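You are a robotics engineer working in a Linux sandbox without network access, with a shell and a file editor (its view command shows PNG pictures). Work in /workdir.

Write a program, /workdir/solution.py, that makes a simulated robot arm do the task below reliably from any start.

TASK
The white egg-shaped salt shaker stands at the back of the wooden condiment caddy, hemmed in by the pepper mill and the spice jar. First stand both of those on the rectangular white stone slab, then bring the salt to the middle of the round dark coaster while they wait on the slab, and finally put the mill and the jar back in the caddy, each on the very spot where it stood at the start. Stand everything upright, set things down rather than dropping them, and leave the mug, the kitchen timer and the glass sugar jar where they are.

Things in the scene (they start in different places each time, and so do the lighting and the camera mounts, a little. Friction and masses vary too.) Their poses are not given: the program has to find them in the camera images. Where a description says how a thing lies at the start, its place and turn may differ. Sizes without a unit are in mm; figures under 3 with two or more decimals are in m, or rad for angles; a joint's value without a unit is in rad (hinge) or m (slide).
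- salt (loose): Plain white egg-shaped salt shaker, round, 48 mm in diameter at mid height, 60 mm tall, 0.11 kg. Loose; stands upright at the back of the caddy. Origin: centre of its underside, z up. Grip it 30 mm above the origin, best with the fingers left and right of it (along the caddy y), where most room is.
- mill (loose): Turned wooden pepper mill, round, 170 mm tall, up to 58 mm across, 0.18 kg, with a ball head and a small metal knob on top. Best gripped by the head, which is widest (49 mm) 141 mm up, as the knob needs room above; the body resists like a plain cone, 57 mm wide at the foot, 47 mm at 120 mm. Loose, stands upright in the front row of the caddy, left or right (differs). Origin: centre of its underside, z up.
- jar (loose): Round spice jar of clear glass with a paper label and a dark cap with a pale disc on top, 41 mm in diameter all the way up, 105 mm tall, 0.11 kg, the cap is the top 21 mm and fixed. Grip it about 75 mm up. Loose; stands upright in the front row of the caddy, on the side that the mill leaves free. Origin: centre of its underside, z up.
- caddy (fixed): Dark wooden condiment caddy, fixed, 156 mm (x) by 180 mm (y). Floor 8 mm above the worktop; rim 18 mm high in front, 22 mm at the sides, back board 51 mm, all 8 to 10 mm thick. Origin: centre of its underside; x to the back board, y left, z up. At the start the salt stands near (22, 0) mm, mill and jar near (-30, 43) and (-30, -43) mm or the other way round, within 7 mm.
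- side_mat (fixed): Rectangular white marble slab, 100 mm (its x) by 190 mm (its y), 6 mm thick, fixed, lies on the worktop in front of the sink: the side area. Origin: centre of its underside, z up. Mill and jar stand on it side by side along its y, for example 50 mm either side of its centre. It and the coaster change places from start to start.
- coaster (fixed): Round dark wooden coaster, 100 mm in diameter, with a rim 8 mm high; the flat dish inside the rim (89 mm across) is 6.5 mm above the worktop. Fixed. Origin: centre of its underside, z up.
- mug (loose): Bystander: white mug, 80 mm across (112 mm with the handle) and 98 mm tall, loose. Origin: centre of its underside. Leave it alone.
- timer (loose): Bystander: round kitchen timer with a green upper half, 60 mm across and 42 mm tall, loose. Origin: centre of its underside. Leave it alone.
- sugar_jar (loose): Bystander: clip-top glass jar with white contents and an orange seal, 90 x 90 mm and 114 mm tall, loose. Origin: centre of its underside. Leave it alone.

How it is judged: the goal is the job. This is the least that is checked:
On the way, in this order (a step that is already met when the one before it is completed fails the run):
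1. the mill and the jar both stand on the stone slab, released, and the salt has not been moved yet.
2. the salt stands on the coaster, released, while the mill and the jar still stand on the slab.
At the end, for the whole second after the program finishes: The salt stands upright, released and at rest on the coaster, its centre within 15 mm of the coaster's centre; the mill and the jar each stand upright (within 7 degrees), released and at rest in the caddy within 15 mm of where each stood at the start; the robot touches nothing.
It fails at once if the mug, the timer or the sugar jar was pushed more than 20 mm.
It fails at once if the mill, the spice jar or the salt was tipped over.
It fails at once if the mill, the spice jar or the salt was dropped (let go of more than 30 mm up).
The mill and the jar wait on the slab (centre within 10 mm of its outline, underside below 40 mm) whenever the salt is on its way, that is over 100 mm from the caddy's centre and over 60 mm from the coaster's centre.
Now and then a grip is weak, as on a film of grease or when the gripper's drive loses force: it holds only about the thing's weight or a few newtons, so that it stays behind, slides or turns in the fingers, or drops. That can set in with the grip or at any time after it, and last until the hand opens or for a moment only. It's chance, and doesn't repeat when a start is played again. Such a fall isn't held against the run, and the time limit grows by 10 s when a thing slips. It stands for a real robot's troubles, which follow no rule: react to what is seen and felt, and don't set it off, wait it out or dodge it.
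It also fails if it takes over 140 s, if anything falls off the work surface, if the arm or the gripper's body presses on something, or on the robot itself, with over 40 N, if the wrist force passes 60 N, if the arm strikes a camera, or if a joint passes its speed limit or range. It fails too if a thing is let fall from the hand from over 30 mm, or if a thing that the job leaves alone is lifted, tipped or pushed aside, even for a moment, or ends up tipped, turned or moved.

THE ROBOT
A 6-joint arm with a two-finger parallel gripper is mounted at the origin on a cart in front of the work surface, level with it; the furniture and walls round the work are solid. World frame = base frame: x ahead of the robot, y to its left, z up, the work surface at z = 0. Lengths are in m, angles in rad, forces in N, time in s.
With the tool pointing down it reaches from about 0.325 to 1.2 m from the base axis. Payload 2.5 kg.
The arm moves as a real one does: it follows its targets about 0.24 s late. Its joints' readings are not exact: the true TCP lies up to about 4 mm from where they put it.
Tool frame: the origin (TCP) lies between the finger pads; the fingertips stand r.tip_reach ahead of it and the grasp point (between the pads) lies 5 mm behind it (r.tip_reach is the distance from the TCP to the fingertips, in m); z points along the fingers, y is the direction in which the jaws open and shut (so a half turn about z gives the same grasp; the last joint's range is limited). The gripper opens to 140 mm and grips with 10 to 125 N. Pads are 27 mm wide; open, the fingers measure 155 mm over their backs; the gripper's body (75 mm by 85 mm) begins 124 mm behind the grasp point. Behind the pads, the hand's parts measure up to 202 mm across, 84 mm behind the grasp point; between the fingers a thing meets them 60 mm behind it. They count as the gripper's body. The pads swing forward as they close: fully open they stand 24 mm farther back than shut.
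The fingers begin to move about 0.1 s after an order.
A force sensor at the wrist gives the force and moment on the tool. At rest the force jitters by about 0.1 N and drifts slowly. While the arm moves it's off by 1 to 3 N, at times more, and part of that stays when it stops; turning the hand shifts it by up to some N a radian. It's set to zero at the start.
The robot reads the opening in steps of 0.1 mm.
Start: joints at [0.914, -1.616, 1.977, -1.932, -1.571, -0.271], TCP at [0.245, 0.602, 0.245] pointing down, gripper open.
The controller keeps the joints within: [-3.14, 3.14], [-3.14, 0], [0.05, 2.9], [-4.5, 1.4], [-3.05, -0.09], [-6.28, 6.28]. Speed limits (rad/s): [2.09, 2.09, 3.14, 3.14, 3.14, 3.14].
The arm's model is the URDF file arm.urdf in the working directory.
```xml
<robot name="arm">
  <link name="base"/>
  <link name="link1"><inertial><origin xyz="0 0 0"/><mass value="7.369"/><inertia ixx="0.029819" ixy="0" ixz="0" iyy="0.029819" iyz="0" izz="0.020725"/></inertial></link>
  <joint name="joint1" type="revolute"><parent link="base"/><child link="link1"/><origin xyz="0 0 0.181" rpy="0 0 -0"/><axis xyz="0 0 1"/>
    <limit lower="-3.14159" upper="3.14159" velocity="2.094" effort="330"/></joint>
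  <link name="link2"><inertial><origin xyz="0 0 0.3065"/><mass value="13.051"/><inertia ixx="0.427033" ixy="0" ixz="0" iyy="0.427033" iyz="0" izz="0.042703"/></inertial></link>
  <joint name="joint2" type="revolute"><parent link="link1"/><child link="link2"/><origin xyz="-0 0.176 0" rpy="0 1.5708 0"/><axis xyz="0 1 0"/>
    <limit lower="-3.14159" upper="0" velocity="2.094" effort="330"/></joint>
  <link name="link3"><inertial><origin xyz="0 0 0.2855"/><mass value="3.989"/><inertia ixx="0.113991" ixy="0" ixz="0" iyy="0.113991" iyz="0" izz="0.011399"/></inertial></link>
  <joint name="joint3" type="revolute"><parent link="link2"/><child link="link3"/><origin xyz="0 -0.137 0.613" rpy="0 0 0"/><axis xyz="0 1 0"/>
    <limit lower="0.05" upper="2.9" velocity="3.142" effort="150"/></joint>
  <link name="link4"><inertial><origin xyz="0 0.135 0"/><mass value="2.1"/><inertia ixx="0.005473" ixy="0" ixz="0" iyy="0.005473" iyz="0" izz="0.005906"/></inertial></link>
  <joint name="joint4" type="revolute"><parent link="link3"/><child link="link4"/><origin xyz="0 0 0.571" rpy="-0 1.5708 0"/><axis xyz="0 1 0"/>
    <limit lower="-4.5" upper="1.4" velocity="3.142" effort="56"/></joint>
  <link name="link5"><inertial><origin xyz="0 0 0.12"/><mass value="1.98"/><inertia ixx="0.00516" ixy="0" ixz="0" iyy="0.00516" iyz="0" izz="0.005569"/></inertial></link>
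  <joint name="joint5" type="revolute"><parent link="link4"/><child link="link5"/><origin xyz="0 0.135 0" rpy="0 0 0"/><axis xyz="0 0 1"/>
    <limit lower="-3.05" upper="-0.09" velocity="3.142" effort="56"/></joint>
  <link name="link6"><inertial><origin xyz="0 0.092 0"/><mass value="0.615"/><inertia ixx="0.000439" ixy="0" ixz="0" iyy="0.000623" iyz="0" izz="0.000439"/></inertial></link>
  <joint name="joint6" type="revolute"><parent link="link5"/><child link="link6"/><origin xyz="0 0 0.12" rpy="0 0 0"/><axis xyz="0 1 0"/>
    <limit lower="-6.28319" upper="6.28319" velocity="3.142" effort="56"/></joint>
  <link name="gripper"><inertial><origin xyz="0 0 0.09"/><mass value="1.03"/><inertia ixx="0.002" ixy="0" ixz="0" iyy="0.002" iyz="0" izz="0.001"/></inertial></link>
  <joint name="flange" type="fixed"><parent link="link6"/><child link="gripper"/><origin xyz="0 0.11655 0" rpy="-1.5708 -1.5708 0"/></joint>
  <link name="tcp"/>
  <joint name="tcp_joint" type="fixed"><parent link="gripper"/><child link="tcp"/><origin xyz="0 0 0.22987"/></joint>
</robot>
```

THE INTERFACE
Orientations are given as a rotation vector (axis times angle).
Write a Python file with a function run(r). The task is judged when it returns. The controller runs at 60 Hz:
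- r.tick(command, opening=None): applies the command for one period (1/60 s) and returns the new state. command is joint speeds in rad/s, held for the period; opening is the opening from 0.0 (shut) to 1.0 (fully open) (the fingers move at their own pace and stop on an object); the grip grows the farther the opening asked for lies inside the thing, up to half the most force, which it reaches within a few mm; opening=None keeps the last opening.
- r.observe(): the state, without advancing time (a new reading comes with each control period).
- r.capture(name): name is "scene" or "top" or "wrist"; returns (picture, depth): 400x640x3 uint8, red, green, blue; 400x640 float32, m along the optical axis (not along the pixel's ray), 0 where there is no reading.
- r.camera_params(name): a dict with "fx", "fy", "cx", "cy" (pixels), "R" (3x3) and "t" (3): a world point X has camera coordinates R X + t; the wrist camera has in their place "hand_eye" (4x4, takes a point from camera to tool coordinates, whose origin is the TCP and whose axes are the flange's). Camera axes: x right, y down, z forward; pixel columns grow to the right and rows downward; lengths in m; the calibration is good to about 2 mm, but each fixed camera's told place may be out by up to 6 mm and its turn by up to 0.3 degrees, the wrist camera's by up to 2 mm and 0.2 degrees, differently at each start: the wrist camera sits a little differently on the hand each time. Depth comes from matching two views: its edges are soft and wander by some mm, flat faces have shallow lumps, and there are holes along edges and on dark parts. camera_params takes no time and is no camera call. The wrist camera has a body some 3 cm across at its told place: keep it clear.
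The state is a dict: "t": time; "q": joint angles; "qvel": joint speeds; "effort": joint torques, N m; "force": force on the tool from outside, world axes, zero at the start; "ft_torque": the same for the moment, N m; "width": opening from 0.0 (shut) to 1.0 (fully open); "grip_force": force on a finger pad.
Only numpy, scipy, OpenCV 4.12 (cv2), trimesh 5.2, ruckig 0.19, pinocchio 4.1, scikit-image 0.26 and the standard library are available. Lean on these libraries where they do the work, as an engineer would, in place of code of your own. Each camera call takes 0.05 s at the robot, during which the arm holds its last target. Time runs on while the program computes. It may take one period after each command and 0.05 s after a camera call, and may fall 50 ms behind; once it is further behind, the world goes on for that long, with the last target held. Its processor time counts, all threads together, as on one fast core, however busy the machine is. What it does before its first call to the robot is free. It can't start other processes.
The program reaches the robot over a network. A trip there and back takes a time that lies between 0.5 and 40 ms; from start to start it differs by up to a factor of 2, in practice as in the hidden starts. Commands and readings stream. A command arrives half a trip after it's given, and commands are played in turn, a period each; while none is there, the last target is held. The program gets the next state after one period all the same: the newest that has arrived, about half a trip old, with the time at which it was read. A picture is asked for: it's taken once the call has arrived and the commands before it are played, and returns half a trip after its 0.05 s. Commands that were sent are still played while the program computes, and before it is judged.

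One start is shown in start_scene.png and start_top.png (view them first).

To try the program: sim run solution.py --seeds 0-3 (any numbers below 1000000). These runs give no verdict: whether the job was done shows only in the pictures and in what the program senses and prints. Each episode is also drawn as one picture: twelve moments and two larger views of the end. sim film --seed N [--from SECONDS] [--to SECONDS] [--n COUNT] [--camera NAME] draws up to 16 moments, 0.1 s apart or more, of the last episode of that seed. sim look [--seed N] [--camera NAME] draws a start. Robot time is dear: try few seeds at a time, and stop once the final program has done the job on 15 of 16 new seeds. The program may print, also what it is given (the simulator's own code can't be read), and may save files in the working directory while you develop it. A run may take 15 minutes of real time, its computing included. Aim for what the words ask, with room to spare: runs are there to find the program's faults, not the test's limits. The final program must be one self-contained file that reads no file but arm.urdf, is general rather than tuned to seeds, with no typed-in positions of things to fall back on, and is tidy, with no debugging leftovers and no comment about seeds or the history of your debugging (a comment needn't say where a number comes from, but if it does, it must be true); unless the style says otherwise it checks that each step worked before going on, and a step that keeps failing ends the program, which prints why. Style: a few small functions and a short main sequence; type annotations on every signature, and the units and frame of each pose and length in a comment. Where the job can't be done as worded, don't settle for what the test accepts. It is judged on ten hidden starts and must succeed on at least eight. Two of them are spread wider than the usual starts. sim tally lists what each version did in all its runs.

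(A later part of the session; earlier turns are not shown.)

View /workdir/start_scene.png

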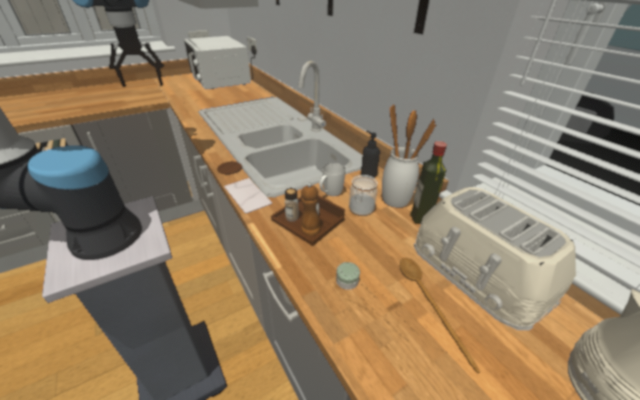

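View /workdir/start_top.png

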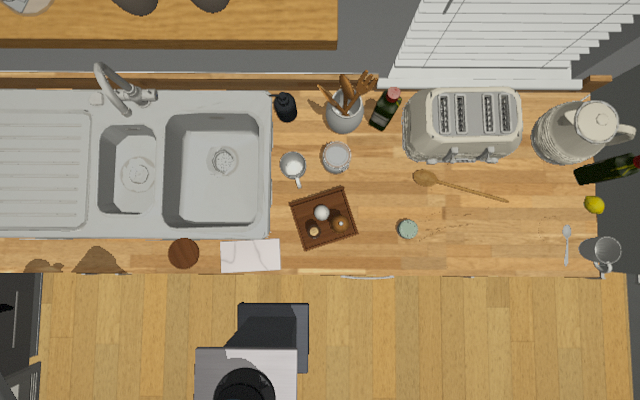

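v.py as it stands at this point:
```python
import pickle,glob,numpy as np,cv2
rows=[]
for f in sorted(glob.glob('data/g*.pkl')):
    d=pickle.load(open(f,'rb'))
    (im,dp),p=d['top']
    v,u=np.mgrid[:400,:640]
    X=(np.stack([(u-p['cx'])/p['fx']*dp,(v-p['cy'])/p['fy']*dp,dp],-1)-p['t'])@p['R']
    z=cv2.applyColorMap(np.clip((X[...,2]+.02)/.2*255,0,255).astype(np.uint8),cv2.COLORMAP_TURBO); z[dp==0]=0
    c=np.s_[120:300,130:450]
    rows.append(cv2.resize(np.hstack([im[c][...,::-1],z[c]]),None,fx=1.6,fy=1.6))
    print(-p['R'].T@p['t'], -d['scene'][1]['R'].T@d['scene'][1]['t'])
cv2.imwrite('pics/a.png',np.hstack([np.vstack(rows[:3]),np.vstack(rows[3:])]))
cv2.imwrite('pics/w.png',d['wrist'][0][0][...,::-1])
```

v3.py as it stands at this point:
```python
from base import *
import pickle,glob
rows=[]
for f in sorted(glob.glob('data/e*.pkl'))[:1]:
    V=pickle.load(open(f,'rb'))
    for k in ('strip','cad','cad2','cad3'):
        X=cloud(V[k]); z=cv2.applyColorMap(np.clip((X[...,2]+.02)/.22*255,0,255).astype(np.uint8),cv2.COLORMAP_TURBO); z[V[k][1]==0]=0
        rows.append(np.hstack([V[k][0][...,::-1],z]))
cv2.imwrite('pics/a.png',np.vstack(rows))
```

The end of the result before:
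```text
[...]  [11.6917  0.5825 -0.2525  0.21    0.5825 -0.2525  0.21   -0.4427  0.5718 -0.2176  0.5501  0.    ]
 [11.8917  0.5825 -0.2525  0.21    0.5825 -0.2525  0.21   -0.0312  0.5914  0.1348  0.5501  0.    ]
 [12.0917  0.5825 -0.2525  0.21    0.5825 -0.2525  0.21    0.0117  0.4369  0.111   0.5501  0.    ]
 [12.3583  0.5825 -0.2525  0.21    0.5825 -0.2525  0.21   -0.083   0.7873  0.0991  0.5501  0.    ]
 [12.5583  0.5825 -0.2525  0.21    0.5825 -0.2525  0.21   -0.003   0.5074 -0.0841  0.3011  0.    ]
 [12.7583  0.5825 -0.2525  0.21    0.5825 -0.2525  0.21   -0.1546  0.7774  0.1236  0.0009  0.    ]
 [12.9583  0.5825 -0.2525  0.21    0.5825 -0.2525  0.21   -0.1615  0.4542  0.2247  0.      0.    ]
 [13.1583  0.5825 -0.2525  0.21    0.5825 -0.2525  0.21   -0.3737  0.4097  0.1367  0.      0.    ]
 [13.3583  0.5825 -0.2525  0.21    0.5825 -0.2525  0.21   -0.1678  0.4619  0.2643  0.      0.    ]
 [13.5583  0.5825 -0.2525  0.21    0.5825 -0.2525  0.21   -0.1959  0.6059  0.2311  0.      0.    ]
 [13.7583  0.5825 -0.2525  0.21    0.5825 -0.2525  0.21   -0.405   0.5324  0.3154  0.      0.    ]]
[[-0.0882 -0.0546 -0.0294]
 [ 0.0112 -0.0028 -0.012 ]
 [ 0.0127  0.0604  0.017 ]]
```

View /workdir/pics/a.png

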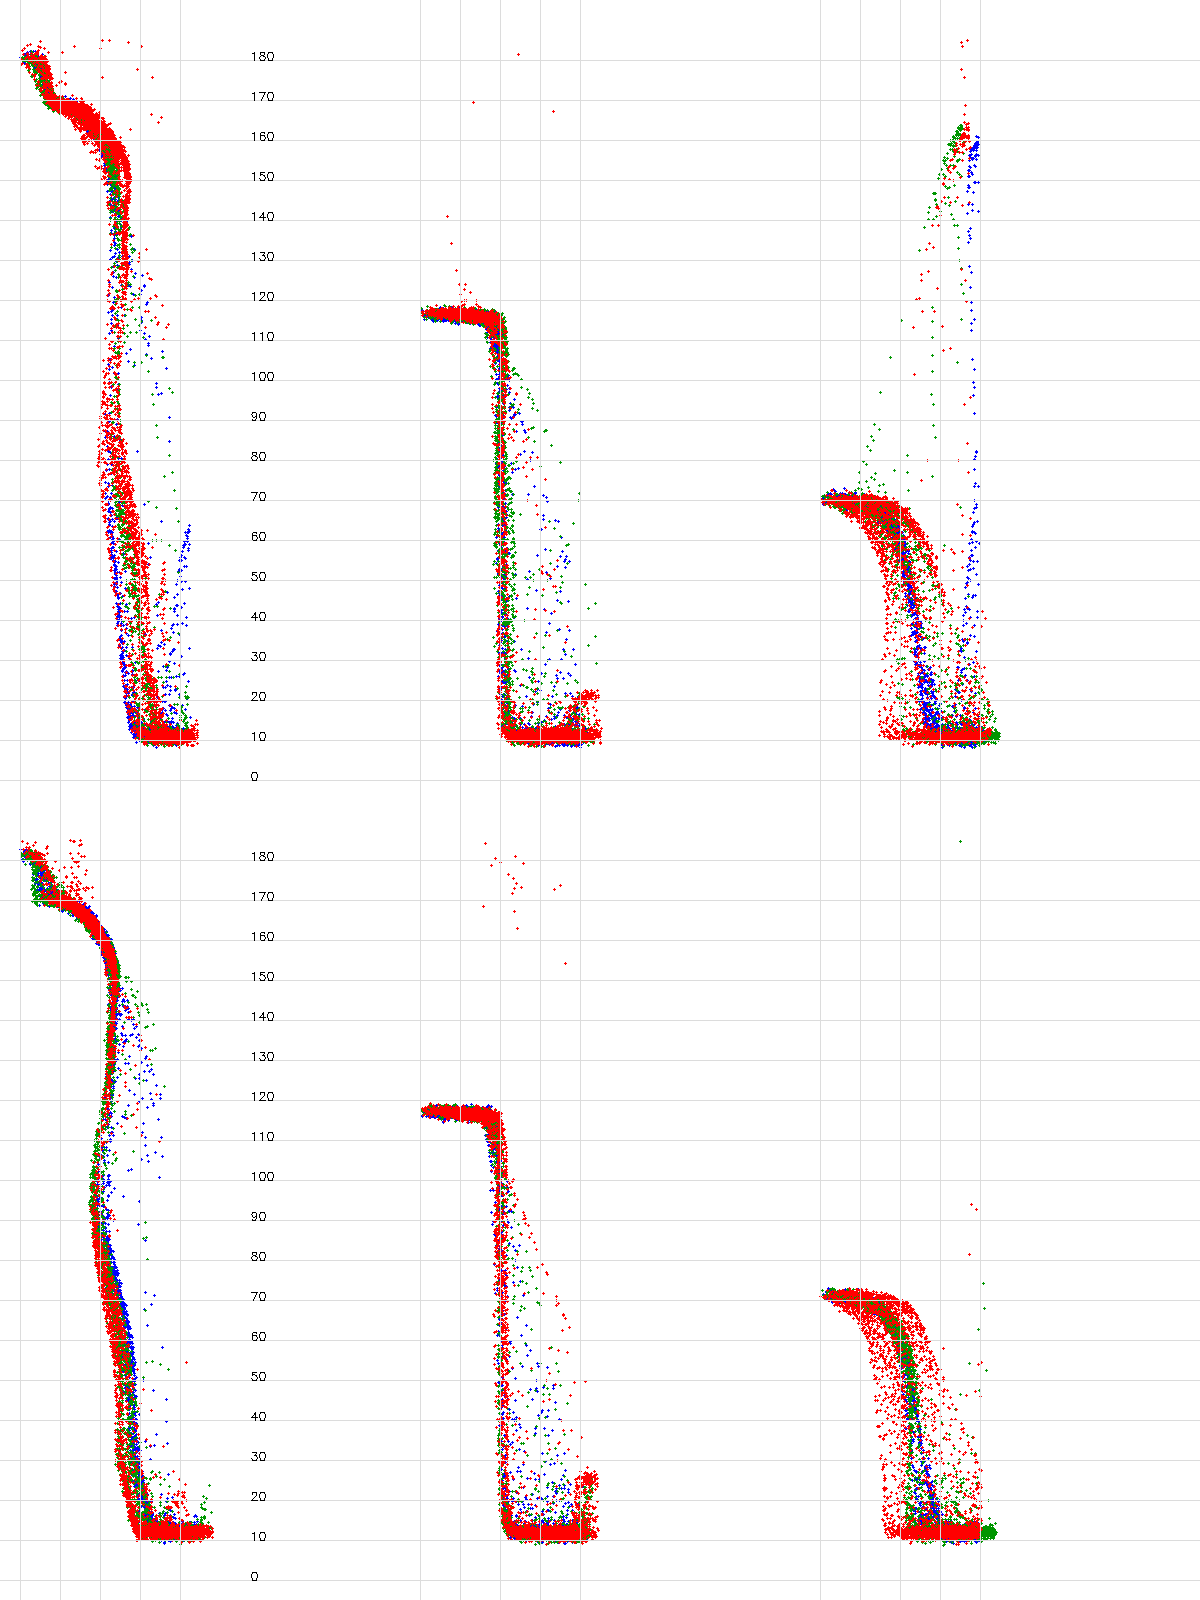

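```bash
cd /workdir; cat > solution.py <<'E'
"""Park the mill and the jar on the slab, bring the salt to the coaster, put mill and jar back.

Lengths are in m, angles in rad, forces in N and times in s. Points and poses are in the world
(robot base) frame unless a comment names another. A hand pose is the pose of the TCP.
"""
from __future__ import annotations

from dataclasses import dataclass, field
from typing import Any, Callable, NamedTuple

import cv2
import numpy as np
import pinocchio as pin
import ruckig
from scipy import ndimage
from scipy.optimize import least_squares
from scipy.spatial import KDTree
from scipy.spatial.transform import Rotation, Slerp
from skimage.graph import route_through_array

Array = np.ndarray
UP = np.array([0.0, 0.0, 1.0])

DT = 1 / 60             # s, control period
JOINT_SPEED = 1.8       # rad/s, below the limit of every joint
STROKE = 0.140          # m, full opening of the jaws
GRASP_BACK = 0.003      # m, tool -z from the TCP to the grasp point, with the jaws on a thing
JAW_ROOM = 0.028        # m, opening beyond a thing's width while the fingers pass it
SQUEEZE = 0.008         # m, opening ordered inside a thing's width to grip it
TRAVEL_Z = 0.23         # m, TCP height at which the empty hand clears the mill
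CARRY_Z = 0.038         # m, height of a carried thing's underside, above the caddy's side rims
FAST, CARRY, CREEP = 0.45, 0.14, 0.008  # m/s
TOUCH, BUMP = 3.0, 15.0                 # N, a thing touches down; the hand has run into something
ATTEMPTS = 4

CELL = 0.002            # m, cell of the plan-view grid, which covers the worktop within reach
GRID = np.stack(np.meshgrid(np.arange(0.25, 0.95, CELL), np.arange(-0.7, 0.7, CELL), indexing="ij"), -1)
CADDY_SIZE, SLAB_SIZE, COASTER_SIZE = (0.156, 0.180), (0.100, 0.190), (0.100, 0.100)  # m, own x and y
CADDY_Z, SLAB_Z, COASTER_Z = 0.008, 0.006, 0.0065  # m, height at which things stand on them


class Failure(Exception):
    """The job cannot go on."""


class View(NamedTuple):
    """A camera picture with its calibration."""
    colour: Array
    depth: Array    # m along the optical axis, 0 without a reading
    K: Array        # intrinsic matrix, pixels
    pose: pin.SE3   # of the camera


class Place(NamedTuple):
    """A fixture on the worktop."""
    centre: Array   # m, middle of the face that things stand on
    yaw: float      # rad, of its x axis about world z

    def at(self, x: float, y: float) -> Array:
        """World point for (x, y), m in the fixture's frame."""
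        return self.centre + pin.exp3(self.yaw * UP) @ np.array([x, y, 0.0])


@dataclass(eq=False)
class Thing:
    """A loose solid of revolution and where it was last seen."""
    name: str
    profile: Array  # m, outline as (radius, height) in its own frame
    grip: float     # m, height of the grip above its underside
    width: float    # m, diameter at the grip
    base: Array = field(default_factory=lambda: np.zeros(3))  # m, centre of its underside
    axis: Array = field(default_factory=UP.copy)              # unit vector from underside to top

    @property
    def radius(self) -> float:
        return self.profile[:, 0].max()

    @property
    def height(self) -> float:
        return self.profile[:, 1].max()


class Scene(NamedTuple):
    """What the survey found."""
    caddy: Place
    slab: Place
    coaster: Place
    things: tuple[Thing, Thing, Thing]  # mill, jar, salt
    fixed: Array    # m, points on everything else that rises above the worktop
    relief: Array   # m, height of the ground in each GRID cell, NaN where unseen


def make_things() -> tuple[Thing, Thing, Thing]:
    """The mill, the jar and the salt; the outlines are typed in mm."""
    mill = [(0, 0), (28.5, 0), (26.5, 40), (22, 70), (20, 90), (22.5, 118), (24.5, 141), (21, 150),
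            (13, 157), (6, 159), (5, 169), (0, 170)]
    jar = [(0, 0), (20.5, 0), (20.5, 105), (0, 105)]
    salt = [(0, 0), (17, 0), (22.5, 14), (24, 28), (22, 43), (18, 52), (11, 58), (0, 60)]
    return (Thing("mill", np.array(mill) / 1000, 0.141, 0.049),
            Thing("jar", np.array(jar) / 1000, 0.075, 0.041),
            Thing("salt", np.array(salt) / 1000, 0.030, 0.048))


# ---------------------------------------------------------------- motion

def pointing_down(position: Array, yaw: float) -> pin.SE3:
    """Hand pose at position (m) with the fingers down and tool x at yaw (rad) from world x."""
    return pin.SE3(pin.exp3(yaw * UP) @ np.diag([1.0, -1.0, -1.0]), np.array(position, float))


def shifted(pose: pin.SE3, offset: Array) -> pin.SE3:
    """The pose moved by offset (m, world axes)."""
    return pin.SE3(pose.rotation, pose.translation + offset)


def progress(length: float, speed: float) -> Array:
    """Distance covered (m) after each period of a jerk-limited move at up to speed (m/s)."""
    order, trajectory = ruckig.InputParameter(1), ruckig.Trajectory(1)
    order.target_position, order.max_velocity = [length], [speed]
    order.max_acceleration, order.max_jerk = [max(2.5 * speed, 0.2)], [6.0]
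    ruckig.Ruckig(1).calculate(order, trajectory)
    return np.array([trajectory.at_time(t)[0][0] for t in np.arange(DT, trajectory.duration + 2 * DT, DT)])


class Arm:
    """Cartesian moves, the gripper and the cameras on top of the joint-speed interface."""

    def __init__(self, r: Any) -> None:
        self.model = pin.buildModelFromUrdf("arm.urdf")
        self.data, self.tcp = self.model.createData(), self.model.getFrameId("tcp")
        self.r, self.state = r, r.observe()
        self.target = np.array(self.state["q"])  # rad, joint target
        self.opening = STROKE                    # m, ordered opening

    def forward(self, q: Array) -> pin.SE3:
        pin.framesForwardKinematics(self.model, self.data, q)
        return self.data.oMf[self.tcp].copy()

    def inverse(self, pose: pin.SE3) -> Array:
        """Joint angles (rad) for a hand pose close to the present target."""
        q = self.target.copy()
        for _ in range(3):
            error = pin.log6(self.forward(q).actInv(pose)).vector
            q += np.linalg.solve(pin.computeFrameJacobian(self.model, self.data, q, self.tcp), error)
        if np.any(q < self.model.lowerPositionLimit) or np.any(q > self.model.upperPositionLimit):
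            raise Failure(f"the hand cannot reach {pose.translation.round(3)}")
        return q

    @property
    def pose(self) -> pin.SE3:
        return self.forward(np.array(self.state["q"]))

    @property
    def width(self) -> float:
        """Measured opening, m."""
        return self.state["width"] * STROKE

    def step(self, q: Array) -> None:
        """Drive the target towards q (rad) for one period."""
        speed = (q - self.target) / DT
        speed /= max(1.0, np.abs(speed).max() / JOINT_SPEED)
        self.target = self.target + speed * DT
        self.state = self.r.tick(speed, self.opening / STROKE)

    def wait(self, seconds: float) -> Array:
        """Hold still; returns the mean wrist force (N) meanwhile."""
        forces = []
        for _ in range(round(seconds / DT)):
            self.step(self.target)
            forces.append(self.state["force"])
        return np.mean(forces, axis=0)

    def settle(self) -> None:
        """Let the arm catch up with its target."""
        for _ in range(60):
            if np.abs(self.target - self.state["q"]).max() < 6e-4:
                break
            self.step(self.target)

    def halt(self) -> None:
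        """Stop short by pulling the target back to where the arm is."""
        q = np.array(self.state["q"])
        while np.abs(q - self.target).max() > 1e-6:
            self.step(q)

    def move(self, poses: list[pin.SE3], speed: float = FAST, stop: Callable[[], bool] | None = None,
             settle: bool = True) -> bool:
        """Pass through poses at speed (m/s). False if stop() or a bump cut the move short."""
        poses = [self.forward(self.target), *poses]
        points = np.array([p.translation for p in poses])
        turns = Rotation.from_matrix([p.rotation for p in poses])
        steps = np.maximum(np.linalg.norm(np.diff(points, axis=0), axis=1),
                           speed / 1.4 * (turns[:-1].inv() * turns[1:]).magnitude())
        marks = np.r_[0.0, np.cumsum(steps + 1e-6)]
        along = progress(marks[-1], speed).clip(0.0, marks[-1])
        along = np.r_[along, np.full(60 if settle else 0, marks[-1])]
        force = np.array(self.state["force"])
        for s, rotation in zip(along, Slerp(marks, turns)(along).as_matrix()):
            self.step(self.inverse(pin.SE3(rotation, np.array([np.interp(s, marks, c) for c in points.T]))))
            if np.linalg.norm(self.state["force"] - force) > BUMP or (stop and stop()):
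                self.halt()
                return False
            if s > marks[-1] - 1e-5 and np.abs(self.target - self.state["q"]).max() < 8e-4:
                break
        return True

    def fly(self, pose: pin.SE3) -> None:
        """Take the empty hand straight up to TRAVEL_Z, then to a pose at least as high."""
        start = self.forward(self.target)
        rise = TRAVEL_Z - start.translation[2]
        if not ((rise < 0.005 or self.move([shifted(start, rise * UP)], settle=False)) and self.move([pose])):
            raise Failure("the empty hand ran into something")

    def jaws(self, opening: float) -> None:
        """Move the fingers gently to opening (m)."""
        for self.opening in np.linspace(self.width, opening, 20):
            self.step(self.target)
        self.wait(0.3)

    def capture(self, name: str) -> View:
        colour, depth = self.r.capture(name)
        p, self.state = self.r.camera_params(name), self.r.observe()
        pose = (self.pose * pin.SE3(np.array(p["hand_eye"])) if name == "wrist"
                else pin.SE3(np.array(p["R"]), np.array(p["t"])).inverse())
        return View(colour, depth, np.array([[p["fx"], 0, p["cx"]], [0, p["fy"], p["cy"]], [0, 0, 1]]), pose)


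# ---------------------------------------------------------------- perception

def cloud(view: View, stride: int = 1) -> Array:
    """World points (m) of a view, without the smeared pixels at depth edges."""
    spread = cv2.morphologyEx(view.depth, cv2.MORPH_GRADIENT, np.ones((3, 3), np.uint8))
    good = (view.depth > 0) & (spread < 0.04 * view.depth)
    v, u = stride * np.array(np.nonzero(good[::stride, ::stride]))
    rays = np.c_[u, v, np.ones(len(u))] @ (view.pose.rotation @ np.linalg.inv(view.K)).T
    return rays * view.depth[v, u, None] + view.pose.translation


def plan_view(view: View) -> tuple[Array, Array]:
    """Colour and height (m, NaN if unseen) of what the view shows at each GRID cell of the slab's plane."""
    projection = view.K @ view.pose.inverse().homogeneous[:3]
    cells = np.array([[0, CELL, GRID[0, 0, 0]], [CELL, 0, GRID[0, 0, 1]], [0, 0, SLAB_Z], [0, 0, 1]])
    v, u = np.ogrid[:view.depth.shape[0], :view.depth.shape[1]]
    slope = (view.pose.rotation @ np.linalg.inv(view.K))[2]
    height = view.pose.translation[2] + view.depth * (slope[0] * u + slope[1] * v + slope[2])
    layers = np.dstack([view.colour, np.where(view.depth > 0, height, np.nan)]).astype(np.float32)
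    layers = cv2.warpPerspective(layers, projection @ cells, GRID.shape[1::-1], borderValue=(np.nan,) * 4,
                                 flags=cv2.INTER_NEAREST | cv2.WARP_INVERSE_MAP)
    return layers[..., :3] + 1, layers[..., 3]


def cell_of(points: Array) -> tuple[Array, Array]:
    """GRID indices of world points (m)."""
    index = np.rint((points[..., :2] - GRID[0, 0]) / CELL).astype(int).clip(0, np.array(GRID.shape[:2]) - 1)
    return index[..., 0], index[..., 1]


def match_shape(mask: Array, name: str, size: tuple[float, float], z: float, near: Place | None) -> Place:
    """Where the GRID mask best shows a fixture of that size (m) with a clear border; z (m) is its height."""
    pad = 70
    x, y = CELL * np.mgrid[-pad:pad + 1, -pad:pad + 1]
    window, yaws = np.s_[:, :], np.radians(np.arange(-60, 61, 8))
    if near:
        i, j = cell_of(near.centre)
        window = np.s_[max(i - pad - 15, 0):i + pad + 16, max(j - pad - 15, 0):j + pad + 16]
        yaws = near.yaw + np.radians(np.arange(-6, 7, 1.5))
    best = (-np.inf, np.zeros(2), 0.0)
    for yaw in [0.0] if name == "coaster" else yaws:
        c, s = np.cos(yaw), np.sin(yaw)
        outside = (np.hypot(x, y) - size[0] / 2 if name == "coaster" else
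                   np.maximum(abs(c * x + s * y) - size[0] / 2, abs(c * y - s * x) - size[1] / 2))
        inside, border = outside < 0, (outside >= 0) & (outside < 0.016)
        kernel = (inside / inside.sum() - border / border.sum()).astype(np.float32)
        score = cv2.filter2D(mask[window].astype(np.float32), -1, kernel, borderType=cv2.BORDER_CONSTANT)
        peak = np.unravel_index(score.argmax(), score.shape)
        if score[peak] > best[0]:
            best = (score[peak], GRID[window][peak], yaw)
    if best[0] < 0.35:
        raise Failure(f"cannot find the {name}")
    return Place(np.r_[best[1], z], best[2])


def materials(view: View) -> tuple[Array, Array]:
    """GRID masks of dark wood and of white stone, by colour ratios, which shadows leave alone."""
    colour, height = plan_view(view)
    level = ~(np.abs(height - 0.01) > 0.045)
    return (colour[..., 1] < 0.66 * colour[..., 0]) & level, (colour[..., 2] > 0.72 * colour[..., 0]) & level


def distance_to(thing: Thing, points: Array, base: Array, axis: Array) -> Array:
    """Distance (m) of points from the thing's surface, were it at base (m) along axis."""
    height = (points - base) @ axis
    radius = np.linalg.norm(points - base - np.outer(height, axis), axis=1)
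    corners = thing.profile @ np.array([1, 1j])
    offset, edge = (radius + 1j * height)[:, None] - corners[:-1], np.diff(corners)
    return np.abs(offset - (offset / edge).real.clip(0, 1) * edge).min(axis=1)


def fit_upright(thing: Thing, points: Array, guess: Array) -> bool:
    """Fit the thing, standing within 2 cm of guess (m), to points; on success its pose is updated."""
    offset = points - guess
    top = points[(np.linalg.norm(offset[:, :2], axis=1) < thing.radius + 0.015)
                 & (np.abs(offset[:, 2] - thing.height + 0.01) < 0.025)]
    if len(top) < 40:
        return False
    top = top[::len(top) // 400 + 1]
    start = np.r_[np.median(top[:, :2], axis=0), guess[2]]
    fit = least_squares(lambda base: distance_to(thing, top, base, UP), start, loss="cauchy", f_scale=0.002,
                        x_scale=0.01, max_nfev=20)
    if np.mean(fit.fun < 0.004) < 0.7 or abs(fit.x[2] - guess[2]) > 0.012:
        return False
    thing.base, thing.axis = fit.x, UP
    return True


def surface(thing: Thing) -> Array:
    """Points (m) about 1 cm apart on the thing where it was last seen."""
    heights = np.arange(thing.height - 0.001, 0, -0.01)
    radii = np.interp(heights, thing.profile[1:-1, 1], thing.profile[1:-1, 0])
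    points = [(r * np.cos(a), r * np.sin(a), h) for r, h in zip(radii, heights) for a in np.arange(16) * np.pi / 8]
    return Rotation.align_vectors([thing.axis], [UP])[0].apply(points) + thing.base


def look_at(arm: Arm, point: Array, yaw: float, back: float = 0.03) -> View:
    """Wrist picture from TRAVEL_Z with the TCP back (m, along tool -x) from above point (m)."""
    arm.fly(pointing_down(np.r_[point[:2] - back * np.array([np.cos(yaw), np.sin(yaw)]), TRAVEL_Z], yaw))
    return arm.capture("wrist")


def survey(arm: Arm) -> Scene:
    """Find the fixtures in the top picture, then measure them and the things with the wrist camera."""
    top = arm.capture("top")
    dark, white = materials(top)
    caddy = match_shape(dark, "caddy", CADDY_SIZE, CADDY_Z, None)
    slab = match_shape(white, "slab", SLAB_SIZE, SLAB_Z, None)
    beside_caddy = np.linalg.norm(GRID - caddy.centre[:2], axis=-1) > 0.11
    coaster = match_shape(dark & beside_caddy, "coaster", COASTER_SIZE, COASTER_Z, None)

    strip = look_at(arm, (slab.centre + coaster.centre) / 2, 0.0)
    dark, white = materials(strip)
    slab = match_shape(white, "slab", SLAB_SIZE, SLAB_Z, slab)
    coaster = match_shape(dark, "coaster", COASTER_SIZE, COASTER_Z, coaster)

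    close = look_at(arm, caddy.centre, caddy.yaw, 0.06)
    caddy = match_shape(materials(close)[0], "caddy", CADDY_SIZE, CADDY_Z, caddy)
    points = cloud(close)
    mill, jar, salt = things = make_things()
    row = [caddy.at(-0.030, 0.043), caddy.at(-0.030, -0.043)]
    for thing, spots in ((mill, row), (jar, row), (salt, [caddy.at(0.022, 0.0)])):
        if not any(fit_upright(thing, points, spot) for spot in spots):
            raise Failure(f"cannot find the {thing.name} in the caddy")

    points, tall = np.vstack([cloud(strip, 3), cloud(close, 3)]), cloud(top, 2)
    fixed = np.vstack([points[(points[:, 2] > 0.017) & (points[:, 2] < 0.19)], tall[tall[:, 2] > 0.07]])
    fixed = fixed[fixed[:, 0] > min(slab.centre[0], caddy.centre[0]) - 0.1]
    for thing in things:
        fixed = fixed[(np.linalg.norm((fixed - thing.base)[:, :2], axis=1) > thing.radius + 0.02)
                      | (fixed[:, 2] < 0.028) & (distance_to(thing, fixed, thing.base, UP) > 0.006)]
    relief = np.fmin(plan_view(strip)[1], plan_view(close)[1])
    return Scene(caddy, slab, coaster, things, fixed, relief)


# ---------------------------------------------------------------- planning

def obstacles(scene: Scene, thing: Thing) -> Array:
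    """Points (m) on everything but the thing itself."""
    return np.vstack([scene.fixed, *(surface(other) for other in scene.things if other is not thing)])


def plan_route(scene: Scene, thing: Thing, goal: Array) -> Array:
    """Smooth way (m) at CARRY_Z to above goal (m): round what is tall and over solid ground."""
    points = obstacles(scene, thing)
    free = np.ones(GRID.shape[:2], bool)
    free[cell_of(points[(points[:, 2] > CARRY_Z - 0.005) & (points[:, 2] < 0.4)])] = False
    gap = 2 * CELL * ndimage.distance_transform_edt(free[::2, ::2]) - thing.radius
    brink = 2 * CELL * ndimage.distance_transform_edt(~(scene.relief[::2, ::2] < -0.02))
    cost = 1 + 300 * (1 - gap / 0.025).clip(0) ** 2 + 5 * (1 - brink / 0.05).clip(0) ** 2
    ends = [tuple(int(i) // 2 for i in cell_of(p)) for p in (thing.base, goal)]
    cells = np.array(route_through_array(cost, *ends)[0])
    way = np.vstack([thing.base[:2], GRID[::2, ::2][tuple(cells[1:-1].T)], goal[:2]])
    way = ndimage.gaussian_filter1d(np.pad(way, ((12, 12), (0, 0)), "edge"), 3, axis=0, mode="nearest")
    return np.c_[way, np.full(len(way), CARRY_Z)]


def hand_points(opening: float) -> Array:
    """Points (m, tool frame) on the outside of the hand at that opening (m)."""
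    half = opening / 2
    sections = np.array([(0.014, 0.014, half + 0.008), (-0.045, 0.014, half + 0.016),
                         (-0.089, 0.020, 0.060 + 0.6 * half), (-0.128, 0.020, 0.065),
                         (-0.129, 0.038, 0.065), (-0.200, 0.038, 0.045)])[::-1]  # z, half x, half y
    return np.array([(i * np.interp(z, sections[:, 0], sections[:, 1]),
                      j * np.interp(z, sections[:, 0], sections[:, 2]), z)
                     for z in np.linspace(0.014, -0.168, 15) for i in (-1, 1) for j in (-1, -0.6, 0.6, 1)])


def clearance(tree: KDTree, poses: list[pin.SE3], opening: float) -> float:
    """Least distance (m, at most 0.025) from the hand at any of the poses to the obstacle points."""
    hand = hand_points(opening)
    points = np.vstack([hand @ p.rotation.T + p.translation for p in poses])
    return min(tree.query(points, distance_upper_bound=0.025)[0].min(), 0.025)


def grip_pose(thing: Thing, base: Array, yaw: float) -> pin.SE3:
    """Hand pose that holds the thing upright with its underside at base (m)."""
    return pointing_down(base + (thing.grip - GRASP_BACK) * UP, yaw)


def plan_yaws(scene: Scene, thing: Thing, route: Array, goal: Array) -> tuple[float, float]:
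    """Hand yaws (rad) for the pick and for the rest of the way that leave the hand most room."""
    tree, yaws, wide = KDTree(obstacles(scene, thing)), np.radians(np.arange(-90, 91, 15)), thing.width + JAW_ROOM
    pick = [clearance(tree, [grip_pose(thing, thing.base, yaw)], wide) for yaw in yaws]
    turn = [clearance(tree, [grip_pose(thing, route[0], yaw)], thing.width) for yaw in yaws]
    rest = [min(clearance(tree, [grip_pose(thing, p, yaw) for p in route[::5]], thing.width),
                clearance(tree, [grip_pose(thing, goal, yaw)], wide)) for yaw in yaws]

    def merit(pair: tuple[int, int]) -> float:
        a, b = pair
        rooms = [pick[a], min(turn[min(pair):max(pair) + 1]), rest[b]]
        return min(rooms) + 0.3 * sum(rooms) - 0.002 * abs(yaws[a] - yaws[b]) - 0.001 * abs(yaws[a])

    a, b = max(np.ndindex(len(yaws), len(yaws)), key=merit)
    print(f"  room {pick[a]:.3f} {rest[b]:.3f} yaws {np.degrees(yaws[[a, b]])}")
    return yaws[a], yaws[b]


# ---------------------------------------------------------------- handling

class GripWatch:
    """Tells, when called once a period, whether the held thing has moved in the fingers."""

    def __init__(self, arm: Arm, thing: Thing) -> None:
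        self.arm, self.width, self.calls = arm, arm.width, 0
        view = arm.capture("wrist")
        u, v, w = view.K @ view.pose.actInv(thing.base + thing.height * thing.axis)
        self.patch = np.s_[int(v / w) - 20:int(v / w) + 21, int(u / w) - 20:int(u / w) + 21]
        self.depth = view.depth[self.patch]  # m, of the thing's top just after the grip

    def __call__(self) -> bool:
        self.calls += 1
        return abs(self.arm.width - self.width) > 0.002 or (self.calls % 12 == 0 and self.sunk() > 0.005)

    def sunk(self) -> float:
        """How far (m) the thing's top has moved from the wrist camera."""
        depth = self.arm.capture("wrist").depth[self.patch]
        seen = (depth > 0) & (self.depth > 0)
        return float(np.median(np.abs(depth - self.depth)[seen])) if seen.any() else np.inf


def set_down(arm: Arm, reach: float) -> bool:
    """Creep down by up to reach (m) until the load touches, then let go. False if nothing was felt."""
    rest = arm.wait(0.15)[2]
    touched = not arm.move([shifted(arm.pose, -reach * UP)], CREEP, lambda: arm.state["force"][2] - rest > TOUCH)
    arm.wait(0.15)
    return touched


def transfer(arm: Arm, scene: Scene, thing: Thing, goal: Array) -> None:
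    """Stand the thing with its underside at goal (m), and see that it does stand there."""
    for _ in range(ATTEMPTS):
        route = plan_route(scene, thing, goal)
        pick_yaw, yaw = plan_yaws(scene, thing, route, goal)
        arm.opening = thing.width + JAW_ROOM
        if not fit_upright(thing, cloud(look_at(arm, thing.base, pick_yaw)), thing.base):
            raise Failure(f"cannot find the {thing.name}")
        grip = grip_pose(thing, thing.base, pick_yaw)
        arm.move([pointing_down(np.r_[thing.base[:2], TRAVEL_Z - 0.01], pick_yaw)], settle=False)
        arm.move([grip], 0.25)
        arm.jaws(thing.width - SQUEEZE)
        watch = GripWatch(arm, thing)
        held = (arm.move([shifted(grip, (CARRY_Z - CADDY_Z) * UP)], CARRY, watch)
                and arm.move([grip_pose(thing, route[0], yaw)], CARRY, watch, settle=False)
                and arm.move([grip_pose(thing, p, yaw) for p in route], CARRY, watch, settle=False)
                and arm.move([grip_pose(thing, goal + 0.007 * UP, yaw)], CARRY, watch))
        if not held:
            print("SLIP", arm.state)
            for _ in range(8):
                print(watch.sunk(), arm.width, arm.state["grip_force"], arm.wait(0.1))
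            raise Failure("slip")
        print(thing.name, set_down(arm, 0.02), arm.pose.translation - grip_pose(thing, goal, yaw).translation)
        arm.jaws(thing.width + JAW_ROOM)
        if fit_upright(thing, cloud(look_at(arm, goal, yaw)), goal):
            print(thing.name, arm.state["t"], (thing.base - goal).round(4))
            if np.linalg.norm((thing.base - goal)[:2]) < 0.008:
                return
    raise Failure(f"the {thing.name} is not in its place after {ATTEMPTS} attempts")


def run(r: Any) -> None:
    cv2.setNumThreads(1)
    arm = Arm(r)
    try:
        scene = survey(arm)
        mill, jar, salt = scene.things
        mill_home, jar_home = mill.base, jar.base
        near, far = sorted((scene.slab.at(0.0, y) for y in (-0.05, 0.05)),
                           key=lambda spot: np.linalg.norm(spot - scene.caddy.centre))
        for thing, goal in ((mill, far), (jar, near), (salt, scene.coaster.centre), (jar, jar_home), (mill, mill_home)):
            transfer(arm, scene, thing, goal)
        print("Done.")
    except Failure as reason:
        print(f"Stopped: {reason}.")
E
cat > t1.py <<'E'
from solution import *
import pickle,glob,time
cv2.setNumThreads(1)
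def mk(im,dp,p): return View(im,dp,np.array([[p["fx"], 0, p["cx"]], [0, p["fy"], p["cy"]], [0, 0, 1]]),pin.SE3(p['R'].copy(),p['t'].copy()).inverse())
for f in sorted(glob.glob('data/g*.pkl')):
    d=pickle.load(open(f,'rb')); v=mk(*d['top'][0],d['top'][1]); t=time.time()
    dark,white=materials(v); c=match_shape(dark,'caddy',CADDY_SIZE,0,None)
    print(c,match_shape(white,'slab',SLAB_SIZE,0,None),match_shape(dark&(np.linalg.norm(GRID - c.centre[:2], axis=-1) > 0.11),'coaster',COASTER_SIZE,0,None),time.time()-t)
import solution
for f in sorted(glob.glob('data/e*.pkl')):
    V=pickle.load(open(f,'rb')); it=iter([mk(*V[k]) for k in ('top','strip','cad')])
    class A:
        def capture(s,n): return next(it)
        def fly(s,p): pass
    t=time.time(); s=survey(A()); print(s[:3],[x.base for x in s.things],len(s.fixed),time.time()-t)
    for th,g in zip(s.things,(s.slab.at(0,.05),s.slab.at(0,-.05),s.coaster.centre)):
        t=time.time(); r=plan_route(s,th,g); plan_yaws(s,th,r,g); print(time.time()-t); th.base=g
print(progress(.1,.14)[-5:],progress(1e-6,.14))
E
python t1.py
```

```text
Place(centre=array([ 0.574, -0.374,  0.   ]), yaw=np.float64(-0.20943951023931956)) Place(centre=array([ 0.444, -0.012,  0.   ]), yaw=np.float64(-0.06981317007977318)) Place(centre=array([0.45 , 0.228, 0.   ]), yaw=0.0) 0.4467742443084717
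Place(centre=array([ 0.59, -0.36,  0.  ]), yaw=np.float64(0.20943951023931956)) Place(centre=array([ 0.444, -0.042,  0.   ]), yaw=np.float64(-0.06981317007977318)) Place(centre=array([0.44, 0.21, 0.  ]), yaw=0.0) 0.4241511821746826
Place(centre=array([ 0.52 , -0.244,  0.   ]), yaw=np.float64(-0.3490658503988659)) Place(centre=array([ 0.446, -0.002,  0.   ]), yaw=np.float64(0.06981317007977318)) Place(centre=array([0.452, 0.232, 0.   ]), yaw=0.0) 0.4187963008880615
Place(centre=array([ 0.608, -0.236,  0.   ]), yaw=np.float64(0.6283185307179586)) Place(centre=array([ 0.436, -0.032,  0.   ]), yaw=np.float64(0.06981317007977318)) Place(centre=array([0.438, 0.22 , 0.   ]), yaw=0.0) 0.43161892890930176
Place(centre=array([ 0.508, -0.226,  0.   ]), yaw=np.float64(-0.06981317007977318)) Place(centre=array([0.436, 0.212, 0.   ]), yaw=np.float64(-0.06981317007977318)) Place(centre=array([4.40000000e-01, 6.66133815e-16, 0.00000000e+00]), yaw=0.0) 0.3977174758911133
Place(centre=array([ 0.544, -0.352,  0.   ]), yaw=np.float64(-0.6283185307179586)) Place(centre=array([ 0.442, -0.016,  0.   ]), yaw=np.float64(-0.06981317007977318)) Place(centre=array([0.442, 0.214, 0.   ]), yaw=0.0) 0.37517523765563965
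(Place(centre=array([ 0.522, -0.24 ,  0.008]), yaw=np.float64(-0.4014257279586958)), Place(centre=array([4.44000000e-01, 6.66133815e-16, 6.00000000e-03]), yaw=np.float64(0.06981317007977318)), Place(centre=array([0.444 , 0.236 , 0.0065]), yaw=0.0)) [array([ 0.5056142 , -0.19087208,  0.01112291]), array([ 0.46842075, -0.26857948,  0.01077758]), array([ 0.5360945 , -0.24280573,  0.01147251])] 15820 0.5379154682159424
  room 0.025 0.025 yaws [0. 0.]
0.05423092842102051
  room 0.025 0.025 yaws [45. 45.]
0.052263736724853516
  room 0.014 0.008 yaws [-15.  15.]
0.07025933265686035
Traceback (most recent call last):
  File "/workdir/t1.py", line 15, in <module>
    t=time.time(); s=survey(A()); print(s[:3],[x.base for x in s.things],len(s.fixed),time.time()-t)
                     ~~~~~~^^^^^
  File "/workdir/solution.py", line 345, in survey
    caddy = match_shape(materials(close)[0], "caddy", CADDY_SIZE, CADDY_Z, caddy)
  File "/workdir/solution.py", line 279, in match_shape
    raise Failure(f"cannot find the {name}")
solution.Failure: cannot find the caddy
```

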